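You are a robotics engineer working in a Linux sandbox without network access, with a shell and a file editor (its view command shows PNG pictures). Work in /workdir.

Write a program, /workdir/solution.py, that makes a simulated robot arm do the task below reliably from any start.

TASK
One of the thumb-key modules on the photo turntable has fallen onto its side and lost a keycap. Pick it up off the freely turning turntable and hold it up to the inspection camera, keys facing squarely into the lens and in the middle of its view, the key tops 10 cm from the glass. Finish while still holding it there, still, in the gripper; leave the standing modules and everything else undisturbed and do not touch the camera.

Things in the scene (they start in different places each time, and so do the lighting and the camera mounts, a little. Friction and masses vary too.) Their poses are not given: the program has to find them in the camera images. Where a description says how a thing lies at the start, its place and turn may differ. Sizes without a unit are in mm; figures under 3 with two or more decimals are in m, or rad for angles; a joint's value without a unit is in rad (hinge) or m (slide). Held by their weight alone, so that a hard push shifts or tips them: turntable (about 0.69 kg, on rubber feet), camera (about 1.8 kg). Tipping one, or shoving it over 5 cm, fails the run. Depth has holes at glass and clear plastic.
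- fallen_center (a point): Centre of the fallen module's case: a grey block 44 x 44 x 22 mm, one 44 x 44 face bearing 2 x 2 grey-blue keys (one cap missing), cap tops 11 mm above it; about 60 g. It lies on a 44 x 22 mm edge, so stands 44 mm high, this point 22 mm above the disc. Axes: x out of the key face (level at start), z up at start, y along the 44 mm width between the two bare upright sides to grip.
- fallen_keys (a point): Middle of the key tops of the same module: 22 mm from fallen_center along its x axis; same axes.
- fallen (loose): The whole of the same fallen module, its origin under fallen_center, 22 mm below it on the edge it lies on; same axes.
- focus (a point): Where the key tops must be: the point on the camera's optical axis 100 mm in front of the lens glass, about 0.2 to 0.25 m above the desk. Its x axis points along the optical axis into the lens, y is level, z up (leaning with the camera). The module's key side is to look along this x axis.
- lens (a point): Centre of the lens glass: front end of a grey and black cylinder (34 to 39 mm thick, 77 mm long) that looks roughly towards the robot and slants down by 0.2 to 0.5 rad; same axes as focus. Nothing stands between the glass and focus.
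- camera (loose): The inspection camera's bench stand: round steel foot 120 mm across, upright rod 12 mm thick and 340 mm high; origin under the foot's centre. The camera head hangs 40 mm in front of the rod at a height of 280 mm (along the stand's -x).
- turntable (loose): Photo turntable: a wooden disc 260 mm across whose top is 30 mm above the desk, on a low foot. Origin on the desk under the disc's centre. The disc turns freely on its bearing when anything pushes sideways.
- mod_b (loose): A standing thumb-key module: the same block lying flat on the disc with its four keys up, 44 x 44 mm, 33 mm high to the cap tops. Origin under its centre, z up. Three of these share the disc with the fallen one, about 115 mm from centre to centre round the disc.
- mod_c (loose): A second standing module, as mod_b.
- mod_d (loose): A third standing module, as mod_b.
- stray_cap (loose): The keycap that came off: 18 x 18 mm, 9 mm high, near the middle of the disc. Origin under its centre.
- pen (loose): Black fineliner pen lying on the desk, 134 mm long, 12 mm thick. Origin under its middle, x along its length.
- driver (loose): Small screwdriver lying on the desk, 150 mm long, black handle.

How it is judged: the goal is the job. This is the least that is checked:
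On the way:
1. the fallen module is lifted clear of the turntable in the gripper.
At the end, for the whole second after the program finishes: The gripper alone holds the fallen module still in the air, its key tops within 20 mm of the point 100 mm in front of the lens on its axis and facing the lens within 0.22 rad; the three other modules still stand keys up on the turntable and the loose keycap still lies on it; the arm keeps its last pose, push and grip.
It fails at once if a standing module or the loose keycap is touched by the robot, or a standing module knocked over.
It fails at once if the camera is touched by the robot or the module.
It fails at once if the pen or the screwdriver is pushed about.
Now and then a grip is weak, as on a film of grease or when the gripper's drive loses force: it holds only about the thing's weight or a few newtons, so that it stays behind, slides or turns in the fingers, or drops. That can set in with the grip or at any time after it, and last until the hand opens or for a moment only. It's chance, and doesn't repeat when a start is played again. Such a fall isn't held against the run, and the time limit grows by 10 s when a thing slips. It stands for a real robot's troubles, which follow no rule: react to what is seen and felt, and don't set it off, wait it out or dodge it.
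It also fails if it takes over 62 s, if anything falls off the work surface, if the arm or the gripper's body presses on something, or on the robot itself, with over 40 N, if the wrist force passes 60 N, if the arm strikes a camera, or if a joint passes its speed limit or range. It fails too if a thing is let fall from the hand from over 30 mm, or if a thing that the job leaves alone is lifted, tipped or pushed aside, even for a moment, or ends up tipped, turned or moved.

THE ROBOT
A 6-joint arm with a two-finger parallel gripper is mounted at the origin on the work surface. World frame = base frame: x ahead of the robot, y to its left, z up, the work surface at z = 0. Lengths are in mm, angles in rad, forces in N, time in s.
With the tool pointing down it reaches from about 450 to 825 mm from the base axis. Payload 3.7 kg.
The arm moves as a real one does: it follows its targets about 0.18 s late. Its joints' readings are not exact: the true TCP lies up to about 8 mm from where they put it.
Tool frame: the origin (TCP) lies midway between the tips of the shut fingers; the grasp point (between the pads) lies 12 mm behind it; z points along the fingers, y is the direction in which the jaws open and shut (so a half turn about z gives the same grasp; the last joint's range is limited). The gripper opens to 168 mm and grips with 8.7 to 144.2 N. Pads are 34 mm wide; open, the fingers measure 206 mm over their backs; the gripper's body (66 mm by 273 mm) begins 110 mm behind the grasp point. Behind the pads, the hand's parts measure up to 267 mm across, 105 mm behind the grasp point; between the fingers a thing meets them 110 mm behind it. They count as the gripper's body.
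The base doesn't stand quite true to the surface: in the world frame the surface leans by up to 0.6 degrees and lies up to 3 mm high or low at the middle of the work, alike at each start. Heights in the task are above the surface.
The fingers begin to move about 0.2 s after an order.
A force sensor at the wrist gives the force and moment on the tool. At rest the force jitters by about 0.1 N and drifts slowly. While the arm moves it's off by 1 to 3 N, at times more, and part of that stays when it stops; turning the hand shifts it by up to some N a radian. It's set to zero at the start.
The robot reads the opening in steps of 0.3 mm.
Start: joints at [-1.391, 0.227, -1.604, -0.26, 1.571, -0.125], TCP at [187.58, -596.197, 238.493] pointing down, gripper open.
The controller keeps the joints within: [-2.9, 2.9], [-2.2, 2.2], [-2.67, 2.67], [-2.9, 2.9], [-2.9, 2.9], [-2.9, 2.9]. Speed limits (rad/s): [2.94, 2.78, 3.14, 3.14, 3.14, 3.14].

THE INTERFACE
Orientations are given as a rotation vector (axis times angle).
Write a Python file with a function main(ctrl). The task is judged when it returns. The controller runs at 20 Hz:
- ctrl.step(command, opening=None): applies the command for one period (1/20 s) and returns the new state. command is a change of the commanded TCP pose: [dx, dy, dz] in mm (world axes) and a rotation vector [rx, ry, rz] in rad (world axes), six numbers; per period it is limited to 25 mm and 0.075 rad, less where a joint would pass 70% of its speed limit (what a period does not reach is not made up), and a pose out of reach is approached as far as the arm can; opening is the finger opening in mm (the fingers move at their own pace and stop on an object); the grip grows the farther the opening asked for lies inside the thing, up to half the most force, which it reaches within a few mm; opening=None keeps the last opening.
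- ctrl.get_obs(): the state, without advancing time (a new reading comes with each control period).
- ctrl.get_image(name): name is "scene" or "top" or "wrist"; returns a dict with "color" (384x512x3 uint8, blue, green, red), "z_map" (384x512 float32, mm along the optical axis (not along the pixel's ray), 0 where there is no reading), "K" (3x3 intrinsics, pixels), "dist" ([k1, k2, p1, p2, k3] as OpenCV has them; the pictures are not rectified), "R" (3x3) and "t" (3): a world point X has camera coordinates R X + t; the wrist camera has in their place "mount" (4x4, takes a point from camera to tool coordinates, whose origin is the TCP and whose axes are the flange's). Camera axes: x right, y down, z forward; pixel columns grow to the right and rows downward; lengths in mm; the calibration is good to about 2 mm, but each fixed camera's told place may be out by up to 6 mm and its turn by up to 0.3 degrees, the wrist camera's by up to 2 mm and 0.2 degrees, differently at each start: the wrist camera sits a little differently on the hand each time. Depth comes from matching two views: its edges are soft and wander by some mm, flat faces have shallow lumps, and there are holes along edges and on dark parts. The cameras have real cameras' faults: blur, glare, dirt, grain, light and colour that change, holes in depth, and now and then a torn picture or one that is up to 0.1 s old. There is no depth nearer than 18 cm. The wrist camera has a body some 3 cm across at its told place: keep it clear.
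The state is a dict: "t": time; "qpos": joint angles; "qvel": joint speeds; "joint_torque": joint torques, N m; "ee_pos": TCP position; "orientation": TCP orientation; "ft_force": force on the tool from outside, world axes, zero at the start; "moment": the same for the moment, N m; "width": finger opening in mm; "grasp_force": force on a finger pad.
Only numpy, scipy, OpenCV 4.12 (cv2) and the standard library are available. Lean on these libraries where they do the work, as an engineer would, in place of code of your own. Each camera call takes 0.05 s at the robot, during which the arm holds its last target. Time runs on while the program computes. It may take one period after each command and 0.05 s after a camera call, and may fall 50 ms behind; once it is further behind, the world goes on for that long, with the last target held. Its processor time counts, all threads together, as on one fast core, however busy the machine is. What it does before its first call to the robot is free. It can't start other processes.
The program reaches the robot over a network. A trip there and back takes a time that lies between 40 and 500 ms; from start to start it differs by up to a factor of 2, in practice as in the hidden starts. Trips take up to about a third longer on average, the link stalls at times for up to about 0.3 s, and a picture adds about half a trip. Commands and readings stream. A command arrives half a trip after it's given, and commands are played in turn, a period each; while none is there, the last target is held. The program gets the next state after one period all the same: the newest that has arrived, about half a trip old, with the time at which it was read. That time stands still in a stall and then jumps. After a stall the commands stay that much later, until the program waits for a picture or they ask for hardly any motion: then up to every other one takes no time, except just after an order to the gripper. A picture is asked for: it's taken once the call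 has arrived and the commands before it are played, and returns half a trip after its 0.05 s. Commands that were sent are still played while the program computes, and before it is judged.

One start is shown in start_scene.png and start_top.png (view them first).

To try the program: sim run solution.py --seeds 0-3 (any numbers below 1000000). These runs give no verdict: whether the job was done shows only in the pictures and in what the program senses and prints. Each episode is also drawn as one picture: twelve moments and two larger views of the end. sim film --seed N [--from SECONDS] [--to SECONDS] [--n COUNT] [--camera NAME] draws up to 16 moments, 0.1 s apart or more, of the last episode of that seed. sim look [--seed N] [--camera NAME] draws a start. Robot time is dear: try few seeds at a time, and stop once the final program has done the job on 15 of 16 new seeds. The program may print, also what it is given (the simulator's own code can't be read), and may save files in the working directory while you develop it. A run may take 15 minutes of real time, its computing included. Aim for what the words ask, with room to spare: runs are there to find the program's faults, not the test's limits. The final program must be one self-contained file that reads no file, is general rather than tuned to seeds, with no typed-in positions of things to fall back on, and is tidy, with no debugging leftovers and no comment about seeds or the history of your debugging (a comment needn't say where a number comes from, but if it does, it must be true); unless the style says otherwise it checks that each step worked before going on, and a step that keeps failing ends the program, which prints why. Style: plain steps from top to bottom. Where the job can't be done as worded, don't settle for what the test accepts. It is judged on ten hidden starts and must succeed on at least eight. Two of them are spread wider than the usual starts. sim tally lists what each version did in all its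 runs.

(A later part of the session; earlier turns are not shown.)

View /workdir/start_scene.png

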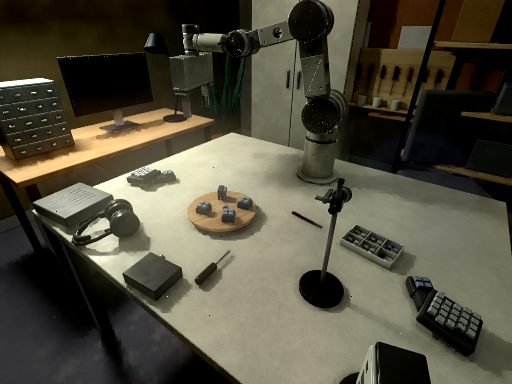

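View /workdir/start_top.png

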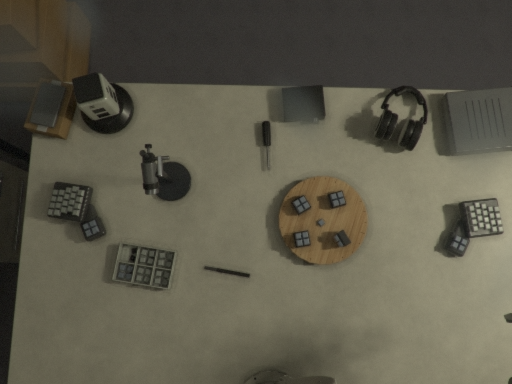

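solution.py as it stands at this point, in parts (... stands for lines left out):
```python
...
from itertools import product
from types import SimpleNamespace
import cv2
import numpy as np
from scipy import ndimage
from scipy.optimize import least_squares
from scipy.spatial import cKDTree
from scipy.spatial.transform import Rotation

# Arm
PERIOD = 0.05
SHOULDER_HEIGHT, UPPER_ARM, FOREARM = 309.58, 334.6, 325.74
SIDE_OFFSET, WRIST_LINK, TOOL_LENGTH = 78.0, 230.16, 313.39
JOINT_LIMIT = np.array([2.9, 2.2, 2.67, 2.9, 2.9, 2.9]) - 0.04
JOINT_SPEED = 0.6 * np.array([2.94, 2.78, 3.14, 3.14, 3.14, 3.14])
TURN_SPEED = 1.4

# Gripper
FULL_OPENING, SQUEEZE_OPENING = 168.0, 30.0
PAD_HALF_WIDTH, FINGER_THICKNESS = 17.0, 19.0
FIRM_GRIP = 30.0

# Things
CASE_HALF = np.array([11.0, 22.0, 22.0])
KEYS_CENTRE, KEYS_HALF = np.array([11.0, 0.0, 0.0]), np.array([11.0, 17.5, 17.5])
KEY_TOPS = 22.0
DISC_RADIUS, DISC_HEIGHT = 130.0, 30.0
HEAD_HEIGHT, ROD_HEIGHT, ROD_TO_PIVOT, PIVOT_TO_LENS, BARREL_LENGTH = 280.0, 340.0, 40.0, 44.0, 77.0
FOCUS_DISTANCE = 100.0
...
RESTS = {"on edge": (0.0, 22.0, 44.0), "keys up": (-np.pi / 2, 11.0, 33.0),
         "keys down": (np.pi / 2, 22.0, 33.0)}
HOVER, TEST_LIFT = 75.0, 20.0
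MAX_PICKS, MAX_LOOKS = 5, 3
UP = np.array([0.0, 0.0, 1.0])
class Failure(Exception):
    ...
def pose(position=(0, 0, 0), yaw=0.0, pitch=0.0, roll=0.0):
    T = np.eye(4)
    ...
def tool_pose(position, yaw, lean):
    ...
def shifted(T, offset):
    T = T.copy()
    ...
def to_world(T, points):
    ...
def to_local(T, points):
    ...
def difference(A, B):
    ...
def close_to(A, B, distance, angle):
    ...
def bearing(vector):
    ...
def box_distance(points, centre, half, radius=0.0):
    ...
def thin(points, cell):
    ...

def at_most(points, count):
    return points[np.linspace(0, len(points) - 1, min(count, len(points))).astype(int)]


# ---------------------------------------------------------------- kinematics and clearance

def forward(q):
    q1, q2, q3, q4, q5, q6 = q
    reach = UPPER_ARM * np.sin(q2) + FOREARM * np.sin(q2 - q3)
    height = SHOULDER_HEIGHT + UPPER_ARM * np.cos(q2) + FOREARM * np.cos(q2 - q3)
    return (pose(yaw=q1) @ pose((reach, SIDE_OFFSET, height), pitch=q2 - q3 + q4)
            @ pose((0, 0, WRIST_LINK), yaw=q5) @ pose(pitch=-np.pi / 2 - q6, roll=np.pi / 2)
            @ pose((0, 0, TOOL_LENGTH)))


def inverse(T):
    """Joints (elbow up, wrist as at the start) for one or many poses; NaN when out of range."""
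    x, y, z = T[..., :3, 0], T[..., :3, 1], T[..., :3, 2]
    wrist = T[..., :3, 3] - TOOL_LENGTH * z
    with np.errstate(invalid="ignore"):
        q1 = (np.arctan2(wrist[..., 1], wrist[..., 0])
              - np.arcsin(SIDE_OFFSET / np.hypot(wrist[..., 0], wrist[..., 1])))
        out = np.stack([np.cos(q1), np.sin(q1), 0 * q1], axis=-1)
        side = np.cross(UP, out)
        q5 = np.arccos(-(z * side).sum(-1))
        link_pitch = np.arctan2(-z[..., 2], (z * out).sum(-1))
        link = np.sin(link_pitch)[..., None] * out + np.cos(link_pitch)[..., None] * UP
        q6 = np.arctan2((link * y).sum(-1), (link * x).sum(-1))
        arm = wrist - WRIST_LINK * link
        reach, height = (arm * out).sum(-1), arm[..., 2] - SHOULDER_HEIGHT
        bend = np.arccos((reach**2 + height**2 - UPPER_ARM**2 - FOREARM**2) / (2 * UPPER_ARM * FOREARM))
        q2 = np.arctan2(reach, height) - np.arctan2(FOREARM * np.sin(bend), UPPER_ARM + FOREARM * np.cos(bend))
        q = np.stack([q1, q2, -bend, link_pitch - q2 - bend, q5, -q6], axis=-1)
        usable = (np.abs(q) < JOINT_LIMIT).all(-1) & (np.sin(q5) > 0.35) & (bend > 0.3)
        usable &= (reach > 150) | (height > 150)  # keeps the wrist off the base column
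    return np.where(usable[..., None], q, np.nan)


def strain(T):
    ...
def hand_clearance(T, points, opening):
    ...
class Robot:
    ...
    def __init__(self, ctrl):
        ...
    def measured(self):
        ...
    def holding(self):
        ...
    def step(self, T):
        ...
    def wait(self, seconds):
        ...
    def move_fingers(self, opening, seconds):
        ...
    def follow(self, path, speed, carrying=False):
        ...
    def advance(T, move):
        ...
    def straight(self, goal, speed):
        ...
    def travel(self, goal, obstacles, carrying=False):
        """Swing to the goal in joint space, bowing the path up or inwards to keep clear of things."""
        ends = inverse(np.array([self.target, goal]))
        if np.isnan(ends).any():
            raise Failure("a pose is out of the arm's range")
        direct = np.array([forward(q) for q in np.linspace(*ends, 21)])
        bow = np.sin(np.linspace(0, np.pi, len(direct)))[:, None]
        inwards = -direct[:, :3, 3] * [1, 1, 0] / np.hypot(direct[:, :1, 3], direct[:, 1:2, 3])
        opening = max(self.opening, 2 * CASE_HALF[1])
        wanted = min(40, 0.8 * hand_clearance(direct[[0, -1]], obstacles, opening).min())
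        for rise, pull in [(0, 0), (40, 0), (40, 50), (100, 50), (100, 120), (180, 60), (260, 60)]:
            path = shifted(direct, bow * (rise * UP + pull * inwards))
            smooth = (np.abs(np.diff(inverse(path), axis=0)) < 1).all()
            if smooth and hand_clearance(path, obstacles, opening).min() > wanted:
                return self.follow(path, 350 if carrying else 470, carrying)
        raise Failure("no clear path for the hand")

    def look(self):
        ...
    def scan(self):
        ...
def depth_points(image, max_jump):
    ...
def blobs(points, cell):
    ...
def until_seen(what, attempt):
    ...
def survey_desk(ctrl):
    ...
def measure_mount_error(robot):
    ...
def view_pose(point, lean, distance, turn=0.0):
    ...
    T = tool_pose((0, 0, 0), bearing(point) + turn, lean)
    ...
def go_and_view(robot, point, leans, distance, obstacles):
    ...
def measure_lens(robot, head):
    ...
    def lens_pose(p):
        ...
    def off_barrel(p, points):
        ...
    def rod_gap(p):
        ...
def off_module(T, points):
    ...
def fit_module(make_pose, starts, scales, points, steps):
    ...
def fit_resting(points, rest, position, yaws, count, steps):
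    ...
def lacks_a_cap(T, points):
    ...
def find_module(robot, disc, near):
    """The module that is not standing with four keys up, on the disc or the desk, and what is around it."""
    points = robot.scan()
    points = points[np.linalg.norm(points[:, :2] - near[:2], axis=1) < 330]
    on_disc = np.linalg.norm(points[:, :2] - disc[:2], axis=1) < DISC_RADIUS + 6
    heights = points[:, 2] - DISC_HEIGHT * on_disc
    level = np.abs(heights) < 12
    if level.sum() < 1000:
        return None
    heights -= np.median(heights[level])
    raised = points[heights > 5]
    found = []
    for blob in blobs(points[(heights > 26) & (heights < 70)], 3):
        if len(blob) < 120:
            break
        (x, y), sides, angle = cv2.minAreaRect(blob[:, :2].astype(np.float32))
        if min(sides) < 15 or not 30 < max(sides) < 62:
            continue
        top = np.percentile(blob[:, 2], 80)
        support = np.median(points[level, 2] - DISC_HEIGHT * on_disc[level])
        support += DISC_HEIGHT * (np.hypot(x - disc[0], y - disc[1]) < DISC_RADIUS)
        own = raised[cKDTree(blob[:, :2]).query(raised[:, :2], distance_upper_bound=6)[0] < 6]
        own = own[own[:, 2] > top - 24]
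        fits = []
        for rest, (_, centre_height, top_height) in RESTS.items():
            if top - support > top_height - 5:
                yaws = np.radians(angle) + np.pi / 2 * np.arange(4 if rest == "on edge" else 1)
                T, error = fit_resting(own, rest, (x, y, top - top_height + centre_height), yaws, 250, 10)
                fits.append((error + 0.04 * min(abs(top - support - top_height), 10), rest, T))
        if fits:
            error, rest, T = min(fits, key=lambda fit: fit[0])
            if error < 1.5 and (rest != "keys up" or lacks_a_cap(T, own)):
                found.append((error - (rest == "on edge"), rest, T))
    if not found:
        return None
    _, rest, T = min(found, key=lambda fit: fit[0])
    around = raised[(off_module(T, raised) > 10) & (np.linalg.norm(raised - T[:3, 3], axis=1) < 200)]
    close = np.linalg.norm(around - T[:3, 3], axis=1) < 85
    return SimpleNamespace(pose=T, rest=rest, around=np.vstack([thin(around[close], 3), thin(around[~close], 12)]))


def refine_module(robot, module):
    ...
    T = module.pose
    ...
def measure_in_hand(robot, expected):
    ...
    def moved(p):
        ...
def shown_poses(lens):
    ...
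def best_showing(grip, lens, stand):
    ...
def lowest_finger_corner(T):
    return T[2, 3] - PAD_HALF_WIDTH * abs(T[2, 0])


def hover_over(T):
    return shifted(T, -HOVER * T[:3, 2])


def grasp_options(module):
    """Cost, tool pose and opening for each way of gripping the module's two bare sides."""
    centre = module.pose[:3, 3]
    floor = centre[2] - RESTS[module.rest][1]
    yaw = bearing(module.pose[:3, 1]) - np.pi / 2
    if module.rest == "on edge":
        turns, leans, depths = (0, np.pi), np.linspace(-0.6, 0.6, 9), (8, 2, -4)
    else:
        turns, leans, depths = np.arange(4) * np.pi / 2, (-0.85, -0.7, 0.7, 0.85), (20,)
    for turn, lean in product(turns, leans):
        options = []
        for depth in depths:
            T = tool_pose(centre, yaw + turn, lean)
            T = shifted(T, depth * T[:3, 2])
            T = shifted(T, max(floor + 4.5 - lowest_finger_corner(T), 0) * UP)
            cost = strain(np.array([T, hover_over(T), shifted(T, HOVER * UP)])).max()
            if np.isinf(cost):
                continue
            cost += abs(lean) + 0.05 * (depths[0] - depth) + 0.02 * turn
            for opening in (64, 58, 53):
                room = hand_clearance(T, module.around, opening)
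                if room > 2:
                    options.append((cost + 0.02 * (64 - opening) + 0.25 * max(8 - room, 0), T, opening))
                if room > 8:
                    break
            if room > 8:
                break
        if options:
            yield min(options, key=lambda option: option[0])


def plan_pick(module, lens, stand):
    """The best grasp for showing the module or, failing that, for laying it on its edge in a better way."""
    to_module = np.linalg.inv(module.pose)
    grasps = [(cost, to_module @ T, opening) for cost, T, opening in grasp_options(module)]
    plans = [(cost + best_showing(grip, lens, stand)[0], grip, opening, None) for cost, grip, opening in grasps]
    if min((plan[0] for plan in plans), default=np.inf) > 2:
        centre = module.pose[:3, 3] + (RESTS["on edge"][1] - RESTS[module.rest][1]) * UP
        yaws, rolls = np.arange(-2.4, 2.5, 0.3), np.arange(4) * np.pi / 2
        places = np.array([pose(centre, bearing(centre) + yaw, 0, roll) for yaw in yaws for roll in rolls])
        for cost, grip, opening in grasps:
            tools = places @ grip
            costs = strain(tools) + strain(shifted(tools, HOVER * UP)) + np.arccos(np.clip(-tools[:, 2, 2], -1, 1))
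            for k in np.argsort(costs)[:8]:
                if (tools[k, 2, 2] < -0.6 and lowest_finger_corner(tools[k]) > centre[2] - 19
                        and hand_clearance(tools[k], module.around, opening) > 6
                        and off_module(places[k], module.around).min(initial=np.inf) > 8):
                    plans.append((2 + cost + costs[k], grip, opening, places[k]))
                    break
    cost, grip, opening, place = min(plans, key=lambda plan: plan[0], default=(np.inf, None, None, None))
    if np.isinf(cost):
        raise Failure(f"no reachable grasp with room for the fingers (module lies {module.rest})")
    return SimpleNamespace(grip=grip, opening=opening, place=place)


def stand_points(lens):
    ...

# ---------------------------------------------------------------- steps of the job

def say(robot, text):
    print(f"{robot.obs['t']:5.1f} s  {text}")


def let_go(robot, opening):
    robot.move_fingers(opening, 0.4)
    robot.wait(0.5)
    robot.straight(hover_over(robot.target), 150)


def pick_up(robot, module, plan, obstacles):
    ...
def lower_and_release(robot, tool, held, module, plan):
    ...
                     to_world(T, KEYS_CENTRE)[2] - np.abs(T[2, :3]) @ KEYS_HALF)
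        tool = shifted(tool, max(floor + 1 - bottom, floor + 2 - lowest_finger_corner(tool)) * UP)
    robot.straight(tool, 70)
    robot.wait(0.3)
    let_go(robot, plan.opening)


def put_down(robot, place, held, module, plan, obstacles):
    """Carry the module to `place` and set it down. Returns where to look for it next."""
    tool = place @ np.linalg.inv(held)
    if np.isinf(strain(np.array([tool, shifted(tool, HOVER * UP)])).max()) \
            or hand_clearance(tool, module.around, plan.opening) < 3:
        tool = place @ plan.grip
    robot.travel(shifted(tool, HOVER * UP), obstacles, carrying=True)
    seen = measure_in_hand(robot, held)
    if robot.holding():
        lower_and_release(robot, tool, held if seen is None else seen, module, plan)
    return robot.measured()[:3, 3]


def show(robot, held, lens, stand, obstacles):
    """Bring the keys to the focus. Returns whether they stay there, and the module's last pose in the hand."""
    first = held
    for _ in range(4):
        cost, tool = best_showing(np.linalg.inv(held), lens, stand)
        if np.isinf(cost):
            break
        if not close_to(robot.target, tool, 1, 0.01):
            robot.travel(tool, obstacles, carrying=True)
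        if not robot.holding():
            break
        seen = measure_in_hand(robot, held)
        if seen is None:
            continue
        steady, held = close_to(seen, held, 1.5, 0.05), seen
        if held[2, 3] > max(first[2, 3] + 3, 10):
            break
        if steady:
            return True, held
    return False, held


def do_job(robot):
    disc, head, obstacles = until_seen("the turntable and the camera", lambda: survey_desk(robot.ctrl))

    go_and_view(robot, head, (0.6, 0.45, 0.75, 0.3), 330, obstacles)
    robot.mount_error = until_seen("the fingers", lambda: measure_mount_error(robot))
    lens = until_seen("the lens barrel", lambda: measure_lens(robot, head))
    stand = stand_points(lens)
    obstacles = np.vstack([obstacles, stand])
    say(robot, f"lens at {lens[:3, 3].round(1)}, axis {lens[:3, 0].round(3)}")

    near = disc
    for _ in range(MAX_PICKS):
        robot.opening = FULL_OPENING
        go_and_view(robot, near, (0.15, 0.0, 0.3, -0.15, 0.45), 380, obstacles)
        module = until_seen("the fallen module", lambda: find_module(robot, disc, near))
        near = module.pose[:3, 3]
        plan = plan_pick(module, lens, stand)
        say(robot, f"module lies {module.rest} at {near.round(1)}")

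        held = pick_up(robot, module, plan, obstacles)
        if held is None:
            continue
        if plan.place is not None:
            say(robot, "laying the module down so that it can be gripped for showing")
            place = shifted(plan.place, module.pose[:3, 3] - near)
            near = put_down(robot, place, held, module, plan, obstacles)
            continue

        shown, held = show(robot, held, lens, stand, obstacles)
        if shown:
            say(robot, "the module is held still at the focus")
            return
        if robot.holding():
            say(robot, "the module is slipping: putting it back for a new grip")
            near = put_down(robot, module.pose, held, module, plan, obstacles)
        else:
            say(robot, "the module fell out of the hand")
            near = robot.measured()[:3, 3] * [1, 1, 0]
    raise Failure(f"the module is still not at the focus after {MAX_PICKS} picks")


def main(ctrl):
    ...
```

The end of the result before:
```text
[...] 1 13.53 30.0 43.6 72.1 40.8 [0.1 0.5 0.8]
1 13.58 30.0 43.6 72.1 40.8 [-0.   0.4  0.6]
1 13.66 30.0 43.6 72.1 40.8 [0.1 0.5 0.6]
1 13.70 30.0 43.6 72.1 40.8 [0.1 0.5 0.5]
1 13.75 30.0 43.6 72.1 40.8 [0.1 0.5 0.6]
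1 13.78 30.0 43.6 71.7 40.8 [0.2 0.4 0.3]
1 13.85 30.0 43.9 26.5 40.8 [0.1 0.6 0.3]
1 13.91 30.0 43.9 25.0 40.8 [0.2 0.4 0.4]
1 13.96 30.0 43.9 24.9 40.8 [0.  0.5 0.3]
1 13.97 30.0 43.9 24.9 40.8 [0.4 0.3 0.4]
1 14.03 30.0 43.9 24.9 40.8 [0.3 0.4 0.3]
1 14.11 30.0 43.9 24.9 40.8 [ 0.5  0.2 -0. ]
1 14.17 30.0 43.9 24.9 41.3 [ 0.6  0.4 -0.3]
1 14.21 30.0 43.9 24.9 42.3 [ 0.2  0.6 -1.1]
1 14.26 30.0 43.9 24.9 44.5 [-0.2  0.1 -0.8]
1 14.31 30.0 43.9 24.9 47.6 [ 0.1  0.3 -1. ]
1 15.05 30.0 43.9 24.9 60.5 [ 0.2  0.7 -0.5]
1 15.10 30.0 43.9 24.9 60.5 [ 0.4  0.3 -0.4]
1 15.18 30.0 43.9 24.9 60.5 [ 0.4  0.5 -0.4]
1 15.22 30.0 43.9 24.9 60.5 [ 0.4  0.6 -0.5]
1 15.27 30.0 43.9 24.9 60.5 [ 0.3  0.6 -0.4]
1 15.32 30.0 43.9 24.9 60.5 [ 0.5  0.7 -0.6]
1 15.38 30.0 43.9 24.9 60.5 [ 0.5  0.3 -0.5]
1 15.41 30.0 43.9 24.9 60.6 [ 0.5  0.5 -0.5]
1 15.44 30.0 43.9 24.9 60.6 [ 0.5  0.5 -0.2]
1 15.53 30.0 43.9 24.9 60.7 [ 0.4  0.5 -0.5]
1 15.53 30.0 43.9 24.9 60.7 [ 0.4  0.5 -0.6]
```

```bash
cd /workdir; python3 - <<'E'
s=open('solution.py').read()
def rep(a,b):
    global s
    assert s.count(a)==1,(s.count(a),a); s=s.replace(a,b)
rep("""        usable &= (reach > 150) | (height > 150)  # keeps the wrist off the base column
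""","""        usable &= ((reach > 150) | (height > 150)) & (height > -160)  # wrist clear of base and desk
""")
rep("""def grasp_options(module):""","""def approach_cost(T, stand):
    \"\"\"Cost of standing at T, hovering over it and lifting from it.\"\"\"
    poses = np.array([T, hover_over(T), shifted(T, HOVER * UP)])
    cost = strain(poses).max()
    return cost if np.isfinite(cost) and hand_clearance(poses, stand, 64).min() > 25 else np.inf


def grasp_options(module, stand):""")
rep("cost = strain(np.array([T, hover_over(T), shifted(T, HOVER * UP)])).max()","cost = approach_cost(T, stand)")
rep("in grasp_options(module)]","in grasp_options(module, stand)]")
rep("""                        and hand_clearance(tools[k], module.around, opening) > 6
""","""                        and np.isfinite(approach_cost(tools[k], stand))
                        and hand_clearance(tools[k], module.around, opening) > 6
""")
rep("(np.linalg.norm(raised - T[:3, 3], axis=1) < 200)","(np.linalg.norm(raised - T[:3, 3], axis=1) < 300)")
rep("thin(around[~close], 12)","thin(around[~close], 15)")
rep("def put_down(robot, place, held, module, plan, obstacles):","def put_down(robot, place, held, module, plan, stand, obstacles):")
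rep("""    if np.isinf(strain(np.array([tool, shifted(tool, HOVER * UP)])).max()) \\
            or hand_clearance(tool, module.around, plan.opening) < 3:""","""    if np.isinf(approach_cost(tool, stand)) or hand_clearance(tool, module.around, plan.opening) < 3:""")
rep("""    seen = measure_in_hand(robot, held)
    if robot.holding():
        lower_and_release(robot, tool, held if seen is None else seen, module, plan)
    return robot.measured()[:3, 3]
""","""    seen = measure_in_hand(robot, held)
    if not robot.holding():
        say(robot, "the module fell out of the hand")
        return robot.measured()[:3, 3] * [1, 1, 0]
    lower_and_release(robot, tool, held if seen is None else seen, module, plan)
    return place[:3, 3]
""")
rep("put_down(robot, place, held, module, plan, obstacles)","put_down(robot, place, held, module, plan, stand, obstacles)")
rep("put_down(robot, module.pose, held, module, plan, obstacles)","put_down(robot, module.pose, held, module, plan, stand, obstacles)")
rep("""    first = held
    for _ in range(4):""","""    first = held
    for look in range(4):""")
rep("""        if steady:
            return True, held
""","""        in_place = close_to(robot.measured() @ held, tool @ held, 3, 0.03)
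        # A weak grip has to prove itself by a second, unchanged picture at the lens.
        if steady and in_place and (robot.obs["grasp_force"] > FIRM_GRIP or robot.holding() and look > 0):
            return True, held
""")
rep("""def let_go(robot, opening):""","""def search(robot, disc, places, obstacles):
    \"\"\"Look at one place after another until the module is found.\"\"\"
    robot.opening = FULL_OPENING
    for place in places:
        go_and_view(robot, place, (0.15, 0.0, 0.3, -0.15, 0.45), 380, obstacles)
        module = find_module(robot, disc, place) or find_module(robot, disc, place)
        if module:
            return module
    raise Failure("cannot find the fallen module")


def let_go(robot, opening):""")
rep("""        robot.opening = FULL_OPENING
        go_and_view(robot, near, (0.15, 0.0, 0.3, -0.15, 0.45), 380, obstacles)
        module = until_seen("the fallen module", lambda: find_module(robot, disc, near))
""","""        module = search(robot, disc, [near, (disc + below_focus) / 2, disc, below_focus], obstacles)
""")
rep("""    near = disc
""","""    below_focus = to_world(lens, np.array([-FOCUS_DISTANCE, 0, 0])) * [1, 1, 0]
    near = disc
""")
rep("""    stand = stand_points(lens)
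    obstacles = np.vstack([obstacles, stand])
""","""    obstacles = np.vstack([obstacles, stand_points(lens)])
    stand = obstacles[obstacles[:, 2] > 120]
""")
open('solution.py','w').write(s)
E
cat > mc.py <<'E'
import numpy as np, solution as S, time, sys, collections
from types import SimpleNamespace as NS
from scipy.spatial.transform import Rotation as Rot
rng=np.random.default_rng(0); rest=sys.argv[1]; desk=len(sys.argv)>2
class C:
    n=0
    def get_obs(s): return dict(ee_pos=np.array([187.55,-596.03,238.35]),orientation=np.array([-2.5326,1.8582,0]),width=44)
    def step(s,c,o):
        s.n+=1; assert np.linalg.norm(c[:3])<=25 and np.linalg.norm(c[3:])<=.075,c; return s.get_obs()
cnt=collections.Counter(); tm=[];ts=[]
for i in range(300):
    U=rng.uniform
    yaw=U(-.15,.55); rod=np.array([U(620,780),U(120,420),280]); lens=S.pose(rod-40*np.array([np.cos(yaw),np.sin(yaw),0]),yaw,-U(.2,.5))@S.pose((-44,0,0))
    disc=np.array([U(440,620),U(-350,-110),30]); a=U(0,6.3); c=disc+U(60,95)*np.array([np.cos(a),np.sin(a),0])
    if desk: f=S.to_world(lens,np.array([-120.,0,0])); s=U(.5,1); c=(s*f+(1-s)*disc+rng.normal(0,35,3))*[1,1,0]
    elif np.hypot(*c[:2])<430: continue
    m=NS(pose=S.pose(c+S.UP*S.RESTS[rest][1],U(-3.2,3.2),S.RESTS[rest][0]),rest=rest,around=np.empty((0,3)))
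    st=S.stand_points(lens); ob=np.vstack([st,disc+[[x,y,44] for x in(-80,0,80) for y in(-80,0,80)]]); st=st[st[:,2]>120]
    r=S.Robot(C()); stage='view'
    try:
        S.go_and_view(r,lens[:3,3]*[1,1,0]+60*lens[:3,0]*[1,1,0]+280*S.UP,(0.6,0.45,0.75,0.3),330,ob); stage='disc'
        S.go_and_view(r,c if desk else disc,(0.15,0.0,0.3,-0.15,0.45),380,ob); stage='plan'
        t=time.process_time(); p=S.plan_pick(m,lens,st); tm.append(time.process_time()-t); r.opening=p.opening; stage='hover'
        r.travel(S.hover_over(m.pose@p.grip),ob); r.straight(m.pose@p.grip,80); r.straight(S.shifted(r.target,75*S.UP),80); stage='show'
        if p.place is not None: r.travel(S.shifted(p.place@p.grip,75*S.UP),ob); cnt['relay']+=1; continue
        cst,T=S.best_showing(p.grip,lens,st); r.travel(T,ob,True); ts.append(r.ctrl.n/20)
        cnt['lean %.2f roll %.1f'%(abs(np.arccos(-(m.pose@p.grip)[2,2].clip(-1,1))),round(abs(np.arcsin(T[2,1]))/.4)*.4)]+=1
    except S.Failure as e: cnt[stage+str(e)]+=1; print(stage,c.round(),lens[:3,3].round(),round(yaw,2)) if not desk else 0
for k in sorted(cnt): print(k,cnt[k])
print(max(tm),ts and max(ts))
E
export OMP_NUM_THREADS=1; python3 mc.py "on edge" > m1 & python3 mc.py "on edge" d > m2 & python3 mc.py "keys up" d >m3 & python3 mc.py "keys down" d >m4; wait; tail -n 50 m1 m2 m3 m4
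```

```text
==> m1 <==
lean 0.00 roll 0.0 258
lean 0.00 roll 0.4 14
lean 0.15 roll 0.0 19
lean 0.30 roll 0.0 4
0.019103895000000093 14.3

==> m2 <==
hoverno clear path for the hand 18
lean 0.00 roll 0.0 193
lean 0.00 roll 0.4 14
lean 0.15 roll 0.0 30
lean 0.15 roll 0.4 4
lean 0.30 roll 0.0 11
lean 0.30 roll 0.4 1
lean 0.45 roll 0.0 10
lean 0.45 roll 0.4 1
lean 0.60 roll 0.0 1
planno reachable grasp with room for the fingers (module lies on edge) 1
showno clear path for the hand 16
0.01823670399999955 14.35

==> m3 <==
hovera straight move leaves the arm's range 1
hoverno clear path for the hand 20
lean 0.85 roll 0.0 114
lean 0.85 roll 0.4 81
lean 0.85 roll 0.8 2
planno reachable grasp with room for the fingers (module lies keys up) 31
showno clear path for the hand 51
0.012442269999999311 14.25

==> m4 <==
hoverno clear path for the hand 7
lean 0.70 roll 0.0 39
lean 0.70 roll 0.4 3
lean 0.85 roll 0.0 59
lean 0.85 roll 0.4 9
lean 0.85 roll 0.8 2
planno reachable grasp with room for the fingers (module lies keys down) 136
showno clear path for the hand 45
0.010177367999999909 14.0
```

```bash
cd /workdir; python3 - <<'E'
s=open('solution.py').read()
def rep(a,b):
    global s
    assert s.count(a)==1,(s.count(a),a); s=s.replace(a,b)
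a=s.index("    for turn, lean in product(turns, leans):"); b=s.index("def plan_pick")
s=s[:a]+'''    for turn, lean, depth in product(turns, leans, depths):
        T = tool_pose(centre, yaw + turn, lean)
        T = shifted(T, depth * T[:3, 2])
        T = shifted(T, max(floor + 4.5 - lowest_finger_corner(T), 0) * UP)
        cost = approach_cost(T, stand) + abs(lean) + 0.05 * (depths[0] - depth) + 0.02 * turn
        if np.isinf(cost):
            continue
        rooms = np.array([hand_clearance(T, module.around, opening) for opening in GRASP_OPENINGS])
        tightness = 0.02 * (GRASP_OPENINGS[0] - GRASP_OPENINGS) + 0.25 * np.maximum(8 - rooms, 0)
        k = tightness.argmin()
        if rooms[k] > 2:
            yield cost + tightness[k], T, GRASP_OPENINGS[k]


'''+s[b:]
rep("(-0.85, -0.7, 0.7, 0.85), (20,)","(-0.85, -0.7, 0.7, 0.85), (16, 4)")
rep("FULL_OPENING, SQUEEZE_OPENING = 168.0, 30.0\n","FULL_OPENING, SQUEEZE_OPENING = 168.0, 30.0\nGRASP_OPENINGS = np.array([64.0, 58.0, 53.0])\n")
rep("hand_clearance(poses, stand, 64)","hand_clearance(poses, stand, GRASP_OPENINGS[0])")
a=s.index("        direct = np.array([forward(q)"); b=s.index('        raise Failure("no clear path')
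s=s[:a]+'''        direct = np.linspace(*ends, 21)
        bow = np.sin(np.linspace(0, np.pi, len(direct)))[:, None]
        opening = max(self.opening, 2 * CASE_HALF[1])
        wanted = min(40, 0.8 * hand_clearance(np.array([self.target, goal]), obstacles, opening).min())
        for detour in DETOURS:
            path = forward(direct + bow * detour)
            if np.isfinite(inverse(path)).all() and hand_clearance(path, obstacles, opening).min() > wanted:
                return self.follow(path, 350 if carrying else 470, carrying)
'''+s[b:]
rep("bowing the path up or inwards to keep clear of things","bowing the path where it has to keep clear of things")
rep("TURN_SPEED = 1.4\n","""TURN_SPEED = 1.4
# Offsets of the first four joints at the middle of a path, smallest first.
DETOURS = sorted((np.array([swing, rear, unfold, tip, 0, 0]) for swing, rear, unfold, tip in product(
    (0, -0.25, 0.25, -0.5, 0.5), (0, -0.15, -0.35), (0, 0.15, 0.35), (0, 0.3, 0.6))), key=np.linalg.norm)
""")
a=s.index("def forward(q)"); b=s.index("def inverse")
s=s[:a]+'''def forward(q):
    """Tool poses for rows of joint angles."""
    q1, q2, q3, q4, q5, q6 = q.T
    reach = UPPER_ARM * np.sin(q2) + FOREARM * np.sin(q2 - q3)
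    height = SHOULDER_HEIGHT + UPPER_ARM * np.cos(q2) + FOREARM * np.cos(q2 - q3)
    link = Rotation.from_euler("ZYZ", np.c_[q1, q2 - q3 + q4, q5])
    tool = link * Rotation.from_euler("YX", np.c_[-np.pi / 2 - q6, np.full(len(q), np.pi / 2)])
    T = np.tile(np.eye(4), (len(q), 1, 1))
    T[:, :3, :3] = tool.as_matrix()
    T[:, :3, 3] = (Rotation.from_rotvec(q1[:, None] * UP).apply(np.c_[reach, np.full(len(q), SIDE_OFFSET), height])
                   + link.apply(WRIST_LINK * UP) + tool.apply(TOOL_LENGTH * UP))
    return T


'''+s[b:]
open('solution.py','w').write(s)
E
export OMP_NUM_THREADS=1; python3 mc.py "on edge" > m1 & python3 mc.py "on edge" d > m2 & python3 mc.py "keys up" d >m3 & python3 mc.py "keys down" d >m4; wait; tail -n 50 m1 m2 m3 m4
```

```text
==> m1 <==
lean 0.00 roll 0.0 258
lean 0.00 roll 0.4 14
lean 0.15 roll 0.0 19
lean 0.30 roll 0.0 4
0.05431437299999953 14.3

==> m2 <==
lean 0.00 roll 0.0 197
lean 0.00 roll 0.4 15
lean 0.15 roll 0.0 35
lean 0.15 roll 0.4 4
lean 0.15 roll 0.8 2
lean 0.30 roll 0.0 17
lean 0.30 roll 0.4 1
lean 0.45 roll 0.0 17
lean 0.45 roll 0.4 2
lean 0.45 roll 0.8 1
lean 0.60 roll 0.0 8
planno reachable grasp with room for the fingers (module lies on edge) 1
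0.053983110999999084 14.45

==> m3 <==
hovera straight move leaves the arm's range 1
hoverno clear path for the hand 4
lean 0.70 roll 0.0 3
lean 0.70 roll 0.4 5
lean 0.70 roll 0.8 1
lean 0.85 roll 0.0 139
lean 0.85 roll 0.4 105
lean 0.85 roll 0.8 2
planno reachable grasp with room for the fingers (module lies keys up) 4
relay 9
showno clear path for the hand 27
0.030787663999999992 14.4

==> m4 <==
hovera straight move leaves the arm's range 1
hoverno clear path for the hand 3
lean 0.70 roll 0.0 41
lean 0.70 roll 0.4 7
lean 0.85 roll 0.0 79
lean 0.85 roll 0.4 23
lean 0.85 roll 0.8 4
planno reachable grasp with room for the fingers (module lies keys down) 4
relay 101
showno clear path for the hand 37
0.029205662000000743 14.5
```

```bash
cd /workdir; sed 's/    except S.Failure as e: cnt/    except S.Failure as e:\n      if stage=="show": e_=S.inverse(np.array([r.target,T])); P=S.forward(np.linspace(*e_,11)); print(e_.round(2).tolist(),np.isfinite(S.inverse(P)[:,0])*1,S.hand_clearance(P,ob,58).round())\n      cnt/' mc.py > mc2.py; OMP_NUM_THREADS=1 python3 mc2.py "keys up" d | head -12;OMP_NUM_THREADS=1 python3 mc2.py "keys down" d | head -12
```

```text
[[-0.02, 0.7, -2.34, -1.73, 2.39, 1.91], [0.58, 0.66, -0.82, 0.59, 1.4, -2.64]] [1 1 1 1 1 1 1 1 1 1 1] [131.  97.  64.  17. -16. -31. -25. -30. -33. -13.  38.]
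[[0.36, 0.75, -2.18, -1.64, 0.76, -1.95], [-0.06, 0.5, -1.15, 0.31, 1.78, 2.66]] [1 1 1 1 1 1 1 1 1 1 1] [ 86.  29. -13. -22.   3. -27. -24. -33. -23.   6.  38.]
[[0.41, 0.76, -2.39, -2.04, 1.03, -2.35], [0.12, 0.38, -1.29, 0.39, 1.77, 2.73]] [1 1 1 1 1 1 1 1 1 1 1] [ 65.   9. -29. -33. -28. -30. -31. -33. -24.  -8.  30.]
[[-0.12, 0.35, -2.3, -0.92, 2.41, 1.36], [0.34, 0.45, -1.18, 0.35, 1.6, -2.6]] [1 1 1 1 1 1 1 1 1 1 1] [ 74.  22. -20. -22.   7. -19.  -7. -32. -24.   5.  37.]
[[-0.19, 0.48, -2.39, -1.33, 2.42, 1.61], [0.33, 0.51, -1.08, 0.41, 1.6, -2.62]] [1 1 1 1 1 1 1 1 1 1 1] [123.  73.  18. -18. -18.  -7. -19. -24. -30.  -5.  37.]
[[0.01, 0.73, -2.08, -1.45, 2.4, 1.85], [0.44, 0.71, -0.89, 0.28, 1.33, -2.7]] [1 1 1 1 1 1 1 1 1 1 1] [ 90.  35. -11. -23.   8. -24. -18. -32. -26.   7.  38.]
[[0.48, 0.56, -1.55, 0.05, 0.92, -0.74], [0.05, 0.45, -1.14, 0.52, 1.78, 2.73]] [1 1 1 1 1 1 1 1 1 1 1] [ 31. -21. -32.   2. -23. -13. -32. -32.  -6.  19.  38.]
[[-0.29, 0.57, -2.24, -1.31, 2.42, 1.66], [0.32, 0.47, -1.26, 0.1, 1.49, -2.74]] [1 1 1 1 1 1 1 1 1 1 1] [ 61.  73.  57.  14.   6.  21.  -6.   0. -32.  -3.  37.]
[[-0.15, 0.63, -2.41, -1.66, 2.4, 1.82], [0.45, 0.59, -0.88, 0.7, 1.38, -2.71]] [1 1 1 1 1 1 1 1 1 1 1] [101.  72.  41.   4. -25. -32. -32. -32. -32. -10.  38.]
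[[0.44, 0.62, -2.11, -1.24, 0.72, -1.67], [0.04, 0.61, -0.89, 0.61, 1.78, 2.72]] [1 1 1 1 1 1 1 1 1 1 1] [ 58.  10. -30. -33. -17. -23. -30. -33. -21.   4.  38.]
[[-0.28, 0.45, -2.49, -1.4, 2.42, 1.61], [0.33, 0.27, -1.47, 0.19, 1.53, -2.71]] [1 1 1 1 1 1 1 1 1 1 1] [104.  90.  32. -12. -14.   4. -15. -15. -32.  -5.  37.]
[[0.82, 0.74, -2.07, -1.61, 0.96, -2.16], [0.17, 0.95, -0.36, 1.0, 2.14, 2.6]] [1 1 1 1 1 1 1 1 1 1 1] [198. 161. 102.  33. -20. -32. -33. -32. -33. -14.  28.]
[[-0.14, 0.76, -1.05, 0.6, 1.52, -0.05], [0.73, 0.9, -2.48, -2.72, 0.98, 0.19]] [1 1 1 1 1 1 1 1 1 1 1] [ 71.  66.  73.   8. -19. -24.  -9. -26.  38.  97. 105.]
[[-0.08, 0.61, -1.56, -0.14, 2.31, -2.2], [0.81, 0.87, -2.02, -2.12, 0.82, -2.56]] [1 1 1 1 1 1 1 1 1 1 1] [133.  83.  56.   8. -32.   9.  57.  85. 106. 100. 105.]
[[-0.13, 0.82, -0.96, 0.63, 1.76, 0.17], [0.73, 1.05, -2.3, -2.76, 0.89, -0.01]] [1 1 1 1 1 1 1 1 1 1 1] [ 73.  31.  59.  22. -27. -24. -14. -12.  36.  93. 105.]
[[-0.03, 0.53, -1.55, 0.16, 2.15, 0.61], [0.73, 0.82, -2.47, -2.61, 1.02, 0.4]] [1 1 1 1 1 1 1 1 1 1 1] [ 51.  29.   3. -28. -33.   2. -23.  10.  79. 103. 105.]
[[-0.22, 0.86, -0.89, 0.65, 1.8, 0.21], [0.73, 0.82, -2.47, -2.61, 1.02, 0.4]] [1 1 1 1 1 1 1 1 1 1 1] [ 72.  22. -29. -32. -30. -32.  21.  70. 103. 144. 161.]
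[[0.06, 0.58, -1.37, 0.27, 1.86, 0.36], [1.03, 1.01, -2.1, -2.4, 0.6, 0.62]] [1 1 1 1 1 1 1 1 1 1 1] [ 96.  50.  -6. -28. -33. -18. -20.  19.  84.  82. 105.]
[[-0.4, 0.52, -1.49, 0.34, 1.96, 0.37], [0.79, 1.1, -2.39, -2.79, 0.53, -0.17]] [1 1 1 1 1 1 1 1 1 1 1] [ 70.  33.   5.  27. -11. -27.  -3.  26.  64.  76. 107.]
[[0.01, 0.7, -1.17, 0.54, 1.72, 0.14], [0.81, 0.88, -2.42, -2.63, 1.0, 0.4]] [1 1 1 1 1 1 1 1 1 1 1] [ 79.  55.  22. -19. -27. -32.  -4. -14.  53.  99. 105.]
[[-0.3, 0.4, -1.81, -0.07, 2.24, -2.37], [0.96, 1.04, -2.14, -2.53, 0.76, -2.44]] [1 1 1 1 1 1 1 1 1 1 1] [122. 117. 113.  77.  20. -30.   4.  40.  78.  93. 105.]
[[-0.23, 0.5, -1.51, 0.39, 1.83, 0.24], [0.8, 1.11, -2.47, -2.77, 0.5, 0.15]] [1 1 1 1 1 1 1 1 1 1 1] [ 58.  41. -10. -32. -16. -27.  18.  56.  79.  92. 105.]
[[-0.49, 0.3, -2.05, -0.33, 2.32, 0.95], [0.88, 0.98, -2.23, -2.55, 0.72, 0.53]] [1 1 1 1 1 1 1 1 1 1 1] [ 74.  64.  59. -12. -19. -10.  11.  88. 138. 152. 177.]
[[0.21, 0.45, -2.32, -1.3, 2.26, -1.41], [1.11, 0.79, -2.11, -1.93, 0.52, -2.24]] [1 1 1 1 1 1 1 1 1 1 1] [ 82.  57.  19.   5.  10.  40.  75. 102. 107.  96. 105.]
```

```bash
cd /workdir; python3 - <<'E'
s=open('solution.py').read()
def rep(a,b):
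    global s
    assert s.count(a)==1,(s.count(a),a); s=s.replace(a,b)
rep("""        direct = np.linspace(*ends, 21)
        bow = np.sin(np.linspace(0, np.pi, len(direct)))[:, None]
""","""        s = np.linspace(0, 1, 31)[:, None]
        direct, bow = ends[0] + s * s * (3 - 2 * s) * (ends[1] - ends[0]), 4 * s * (1 - s)
""")
rep("(0, -0.25, 0.25, -0.5, 0.5), (0, -0.15, -0.35), (0, 0.15, 0.35), (0, 0.3, 0.6)","(0, -0.3, 0.3, -0.7, 0.7, -1.2), (0, -0.15, -0.4), (0, 0.3), (0, 0.5)")
rep("""        for detour in DETOURS:
""","""        obstacles = obstacles[obstacles[:, 2] > min(self.target[2, 3], goal[2, 3]) - 150]
        for detour in DETOURS:
""")
rep("        obstacles = obstacles[obstacles[:, 2] > min(self.target[2, 3], goal[2, 3]) - 150]\n","")
rep("""            if np.isfinite(inverse(path)).all() and hand_clearance""","""            above_desk = path[:, 2, 3].min() > min(self.target[2, 3], goal[2, 3], 100) - 5
            if above_desk and np.isfinite(inverse(path)).all() and hand_clearance""")
rep("and hand_clearance(path, obstacles, opening).min() > wanted:","\\\n                    and hand_clearance(path, obstacles, opening).min() > wanted:")
open('solution.py','w').write(s)
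E
export OMP_NUM_THREADS=1; python3 mc.py "on edge" > m1 & python3 mc.py "on edge" d > m2 & python3 mc.py "keys up" d >m3 & python3 mc.py "keys down" d >m4; wait; grep -v lean m1 m2 m3 m4; python3 mk.py; sim run dev.py --seeds 4-7
```

```text
m1:0.06045299700000051 14.7
m2:planno reachable grasp with room for the fingers (module lies on edge) 1
m2:0.059882205000000965 15.0
m3:hovera straight move leaves the arm's range 1
m3:hoverno clear path for the hand 3
m3:planno reachable grasp with room for the fingers (module lies keys up) 4
m3:relay 9
m3:0.0297277530000013 14.9
m4:hovera straight move leaves the arm's range 1
m4:hoverno clear path for the hand 3
m4:planno reachable grasp with room for the fingers (module lies keys down) 4
m4:relay 91
m4:showno clear path for the hand 20
m4:0.034102236999999924 14.7
seed 4: ran (21.06 s, 0.28 s of it while the program computed)
  peaks (forces smoothed over 0.04 s; joint_speed as a share of its limit): {'wrist_N': 4.53, 'joint_speed': 0.51}
  printed:
        mount [-0.57  0.04  0.  ]
      4.8 s  lens at [627.3 277.4 251.1], axis [0.941 0.027 0.338]
        plan op 64.0 z [ 0.  0. -1.] x [-1.  0.  0.] p [ 0. -0. -8.] room 11.6  [-0.31  0.67 -1.67 -0.77  1.57  0.26] [ 0.43  0.07 -2.23 -1.05  1.44 -2.77]
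      7.1 s  module lies on edge at [ 664.5 -129.    41.2]
        inhand t=12.8 w=43.6 F=72 [-0.9  0.  -6.6] d [-0.899  0.     1.369 -0.    -0.004 -0.002]
        inhand t=17.9 w=43.6 F=72 [-0.8  0.  -6.6] d [ 0.115  0.    -0.01  -0.    -0.003 -0.   ]
     18.3 s  the module is held still at the focus
    log 3
seed 5: ran (22.44 s, 0.26 s of it while the program computed)
  peaks (forces smoothed over 0.04 s; joint_speed as a share of its limit): {'wrist_N': 2.64, 'joint_speed': 0.4}
  printed:
        mount [0.58 0.69 0.  ]
      5.3 s  lens at [573.8 374.7 247.9], axis [ 0.915 -0.091  0.393]
        plan op 64.0 z [-0.  0. -1.] x [-1. -0.  0.] p [ 0.  0. -8.] room 17.8  [-0.13  0.24 -2.4  -1.08  1.57  0.35] [ 0.71  0.18 -2.14 -1.04  1.28 -2.37]
      7.8 s  module lies on edge at [472.1  16.2  42.4]
        inhand t=13.6 w=43.6 F=72 [ 0.5  0.  -8.5] d [ 0.501  0.    -0.52  -0.    -0.011 -0.001]
        inhand t=18.9 w=43.6 F=72 [ 0.7  0.  -8.6] d [ 0.213  0.    -0.083  0.     0.    -0.   ]
     19.4 s  the module is held still at the focus
    log 5
seed 6: ran (22.38 s, 0.31 s of it while the program computed)
  peaks (forces smoothed over 0.04 s; joint_speed as a share of its limit): {'wrist_N': 5.16, 'joint_speed': 0.43}
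  printed:
        mount [0.08 0.67 0.  ]
      5.0 s  lens at [505.2 336.9 254.1], axis [0.922 0.157 0.353]
        plan op 53.0 z [-0. -0. -1.] x [ 1. -0. -0.] p [ 0.  0. -8.] room 8.4  [-0.45  0.41 -2.11 -0.94  1.57  1.91] [ 0.62 -0.16 -2.46 -1.06  1.42  0.42]
      7.5 s  module lies on edge at [ 533.1 -168.9   47.5]
        inhand t=14.8 w=43.6 F=72 [ 0.6  0.  -7.6] d [ 0.589  0.     0.438  0.     0.017 -0.024]
        inhand t=18.9 w=43.6 F=72 [ 0.5  0.  -7.6] d [-0.114  0.    -0.083 -0.    -0.004 -0.01 ]
     19.4 s  the module is held still at the focus
    log 4
seed 7: ran (20.48 s, 0.3 s of it while the program computed)
  peaks (forces smoothed over 0.04 s; joint_speed as a share of its limit): {'wrist_N': 2.9, 'joint_speed': 0.4}
  printed:
        mount [-0.77 -0.38  0.  ]
      5.1 s  lens at [621.1 317.6 252.8], axis [0.925 0.188 0.329]
        plan op 64.0 z [-0. -0. -1.] x [1. 0. 0.] p [ 0.  0. -8.] room 21.9  [-0.49  0.38 -2.17 -0.98  1.57 -0.65] [ 0.43  0.08 -2.22 -1.05  1.5   0.22]
      7.6 s  module lies on edge at [ 511.  -181.9   44.9]
        inhand t=13.5 w=43.6 F=72 [-0.1  0.  -8. ] d [-0.121  0.     0.021 -0.     0.002  0.016]
        inhand t=17.1 w=43.6 F=72 [-0.2  0.  -8. ] d [-0.049  0.     0.013  0.     0.007 -0.   ]
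     17.6 s  the module is held still at the focus
    log 2
seed 4 drawn, picture: /workdir/pics/film_8_4.png
seed 5 drawn, picture: /workdir/pics/film_8_5.png
seed 6 drawn, picture: /workdir/pics/film_8_6.png
seed 7 drawn, picture: /workdir/pics/film_8_7.png
4 run
```

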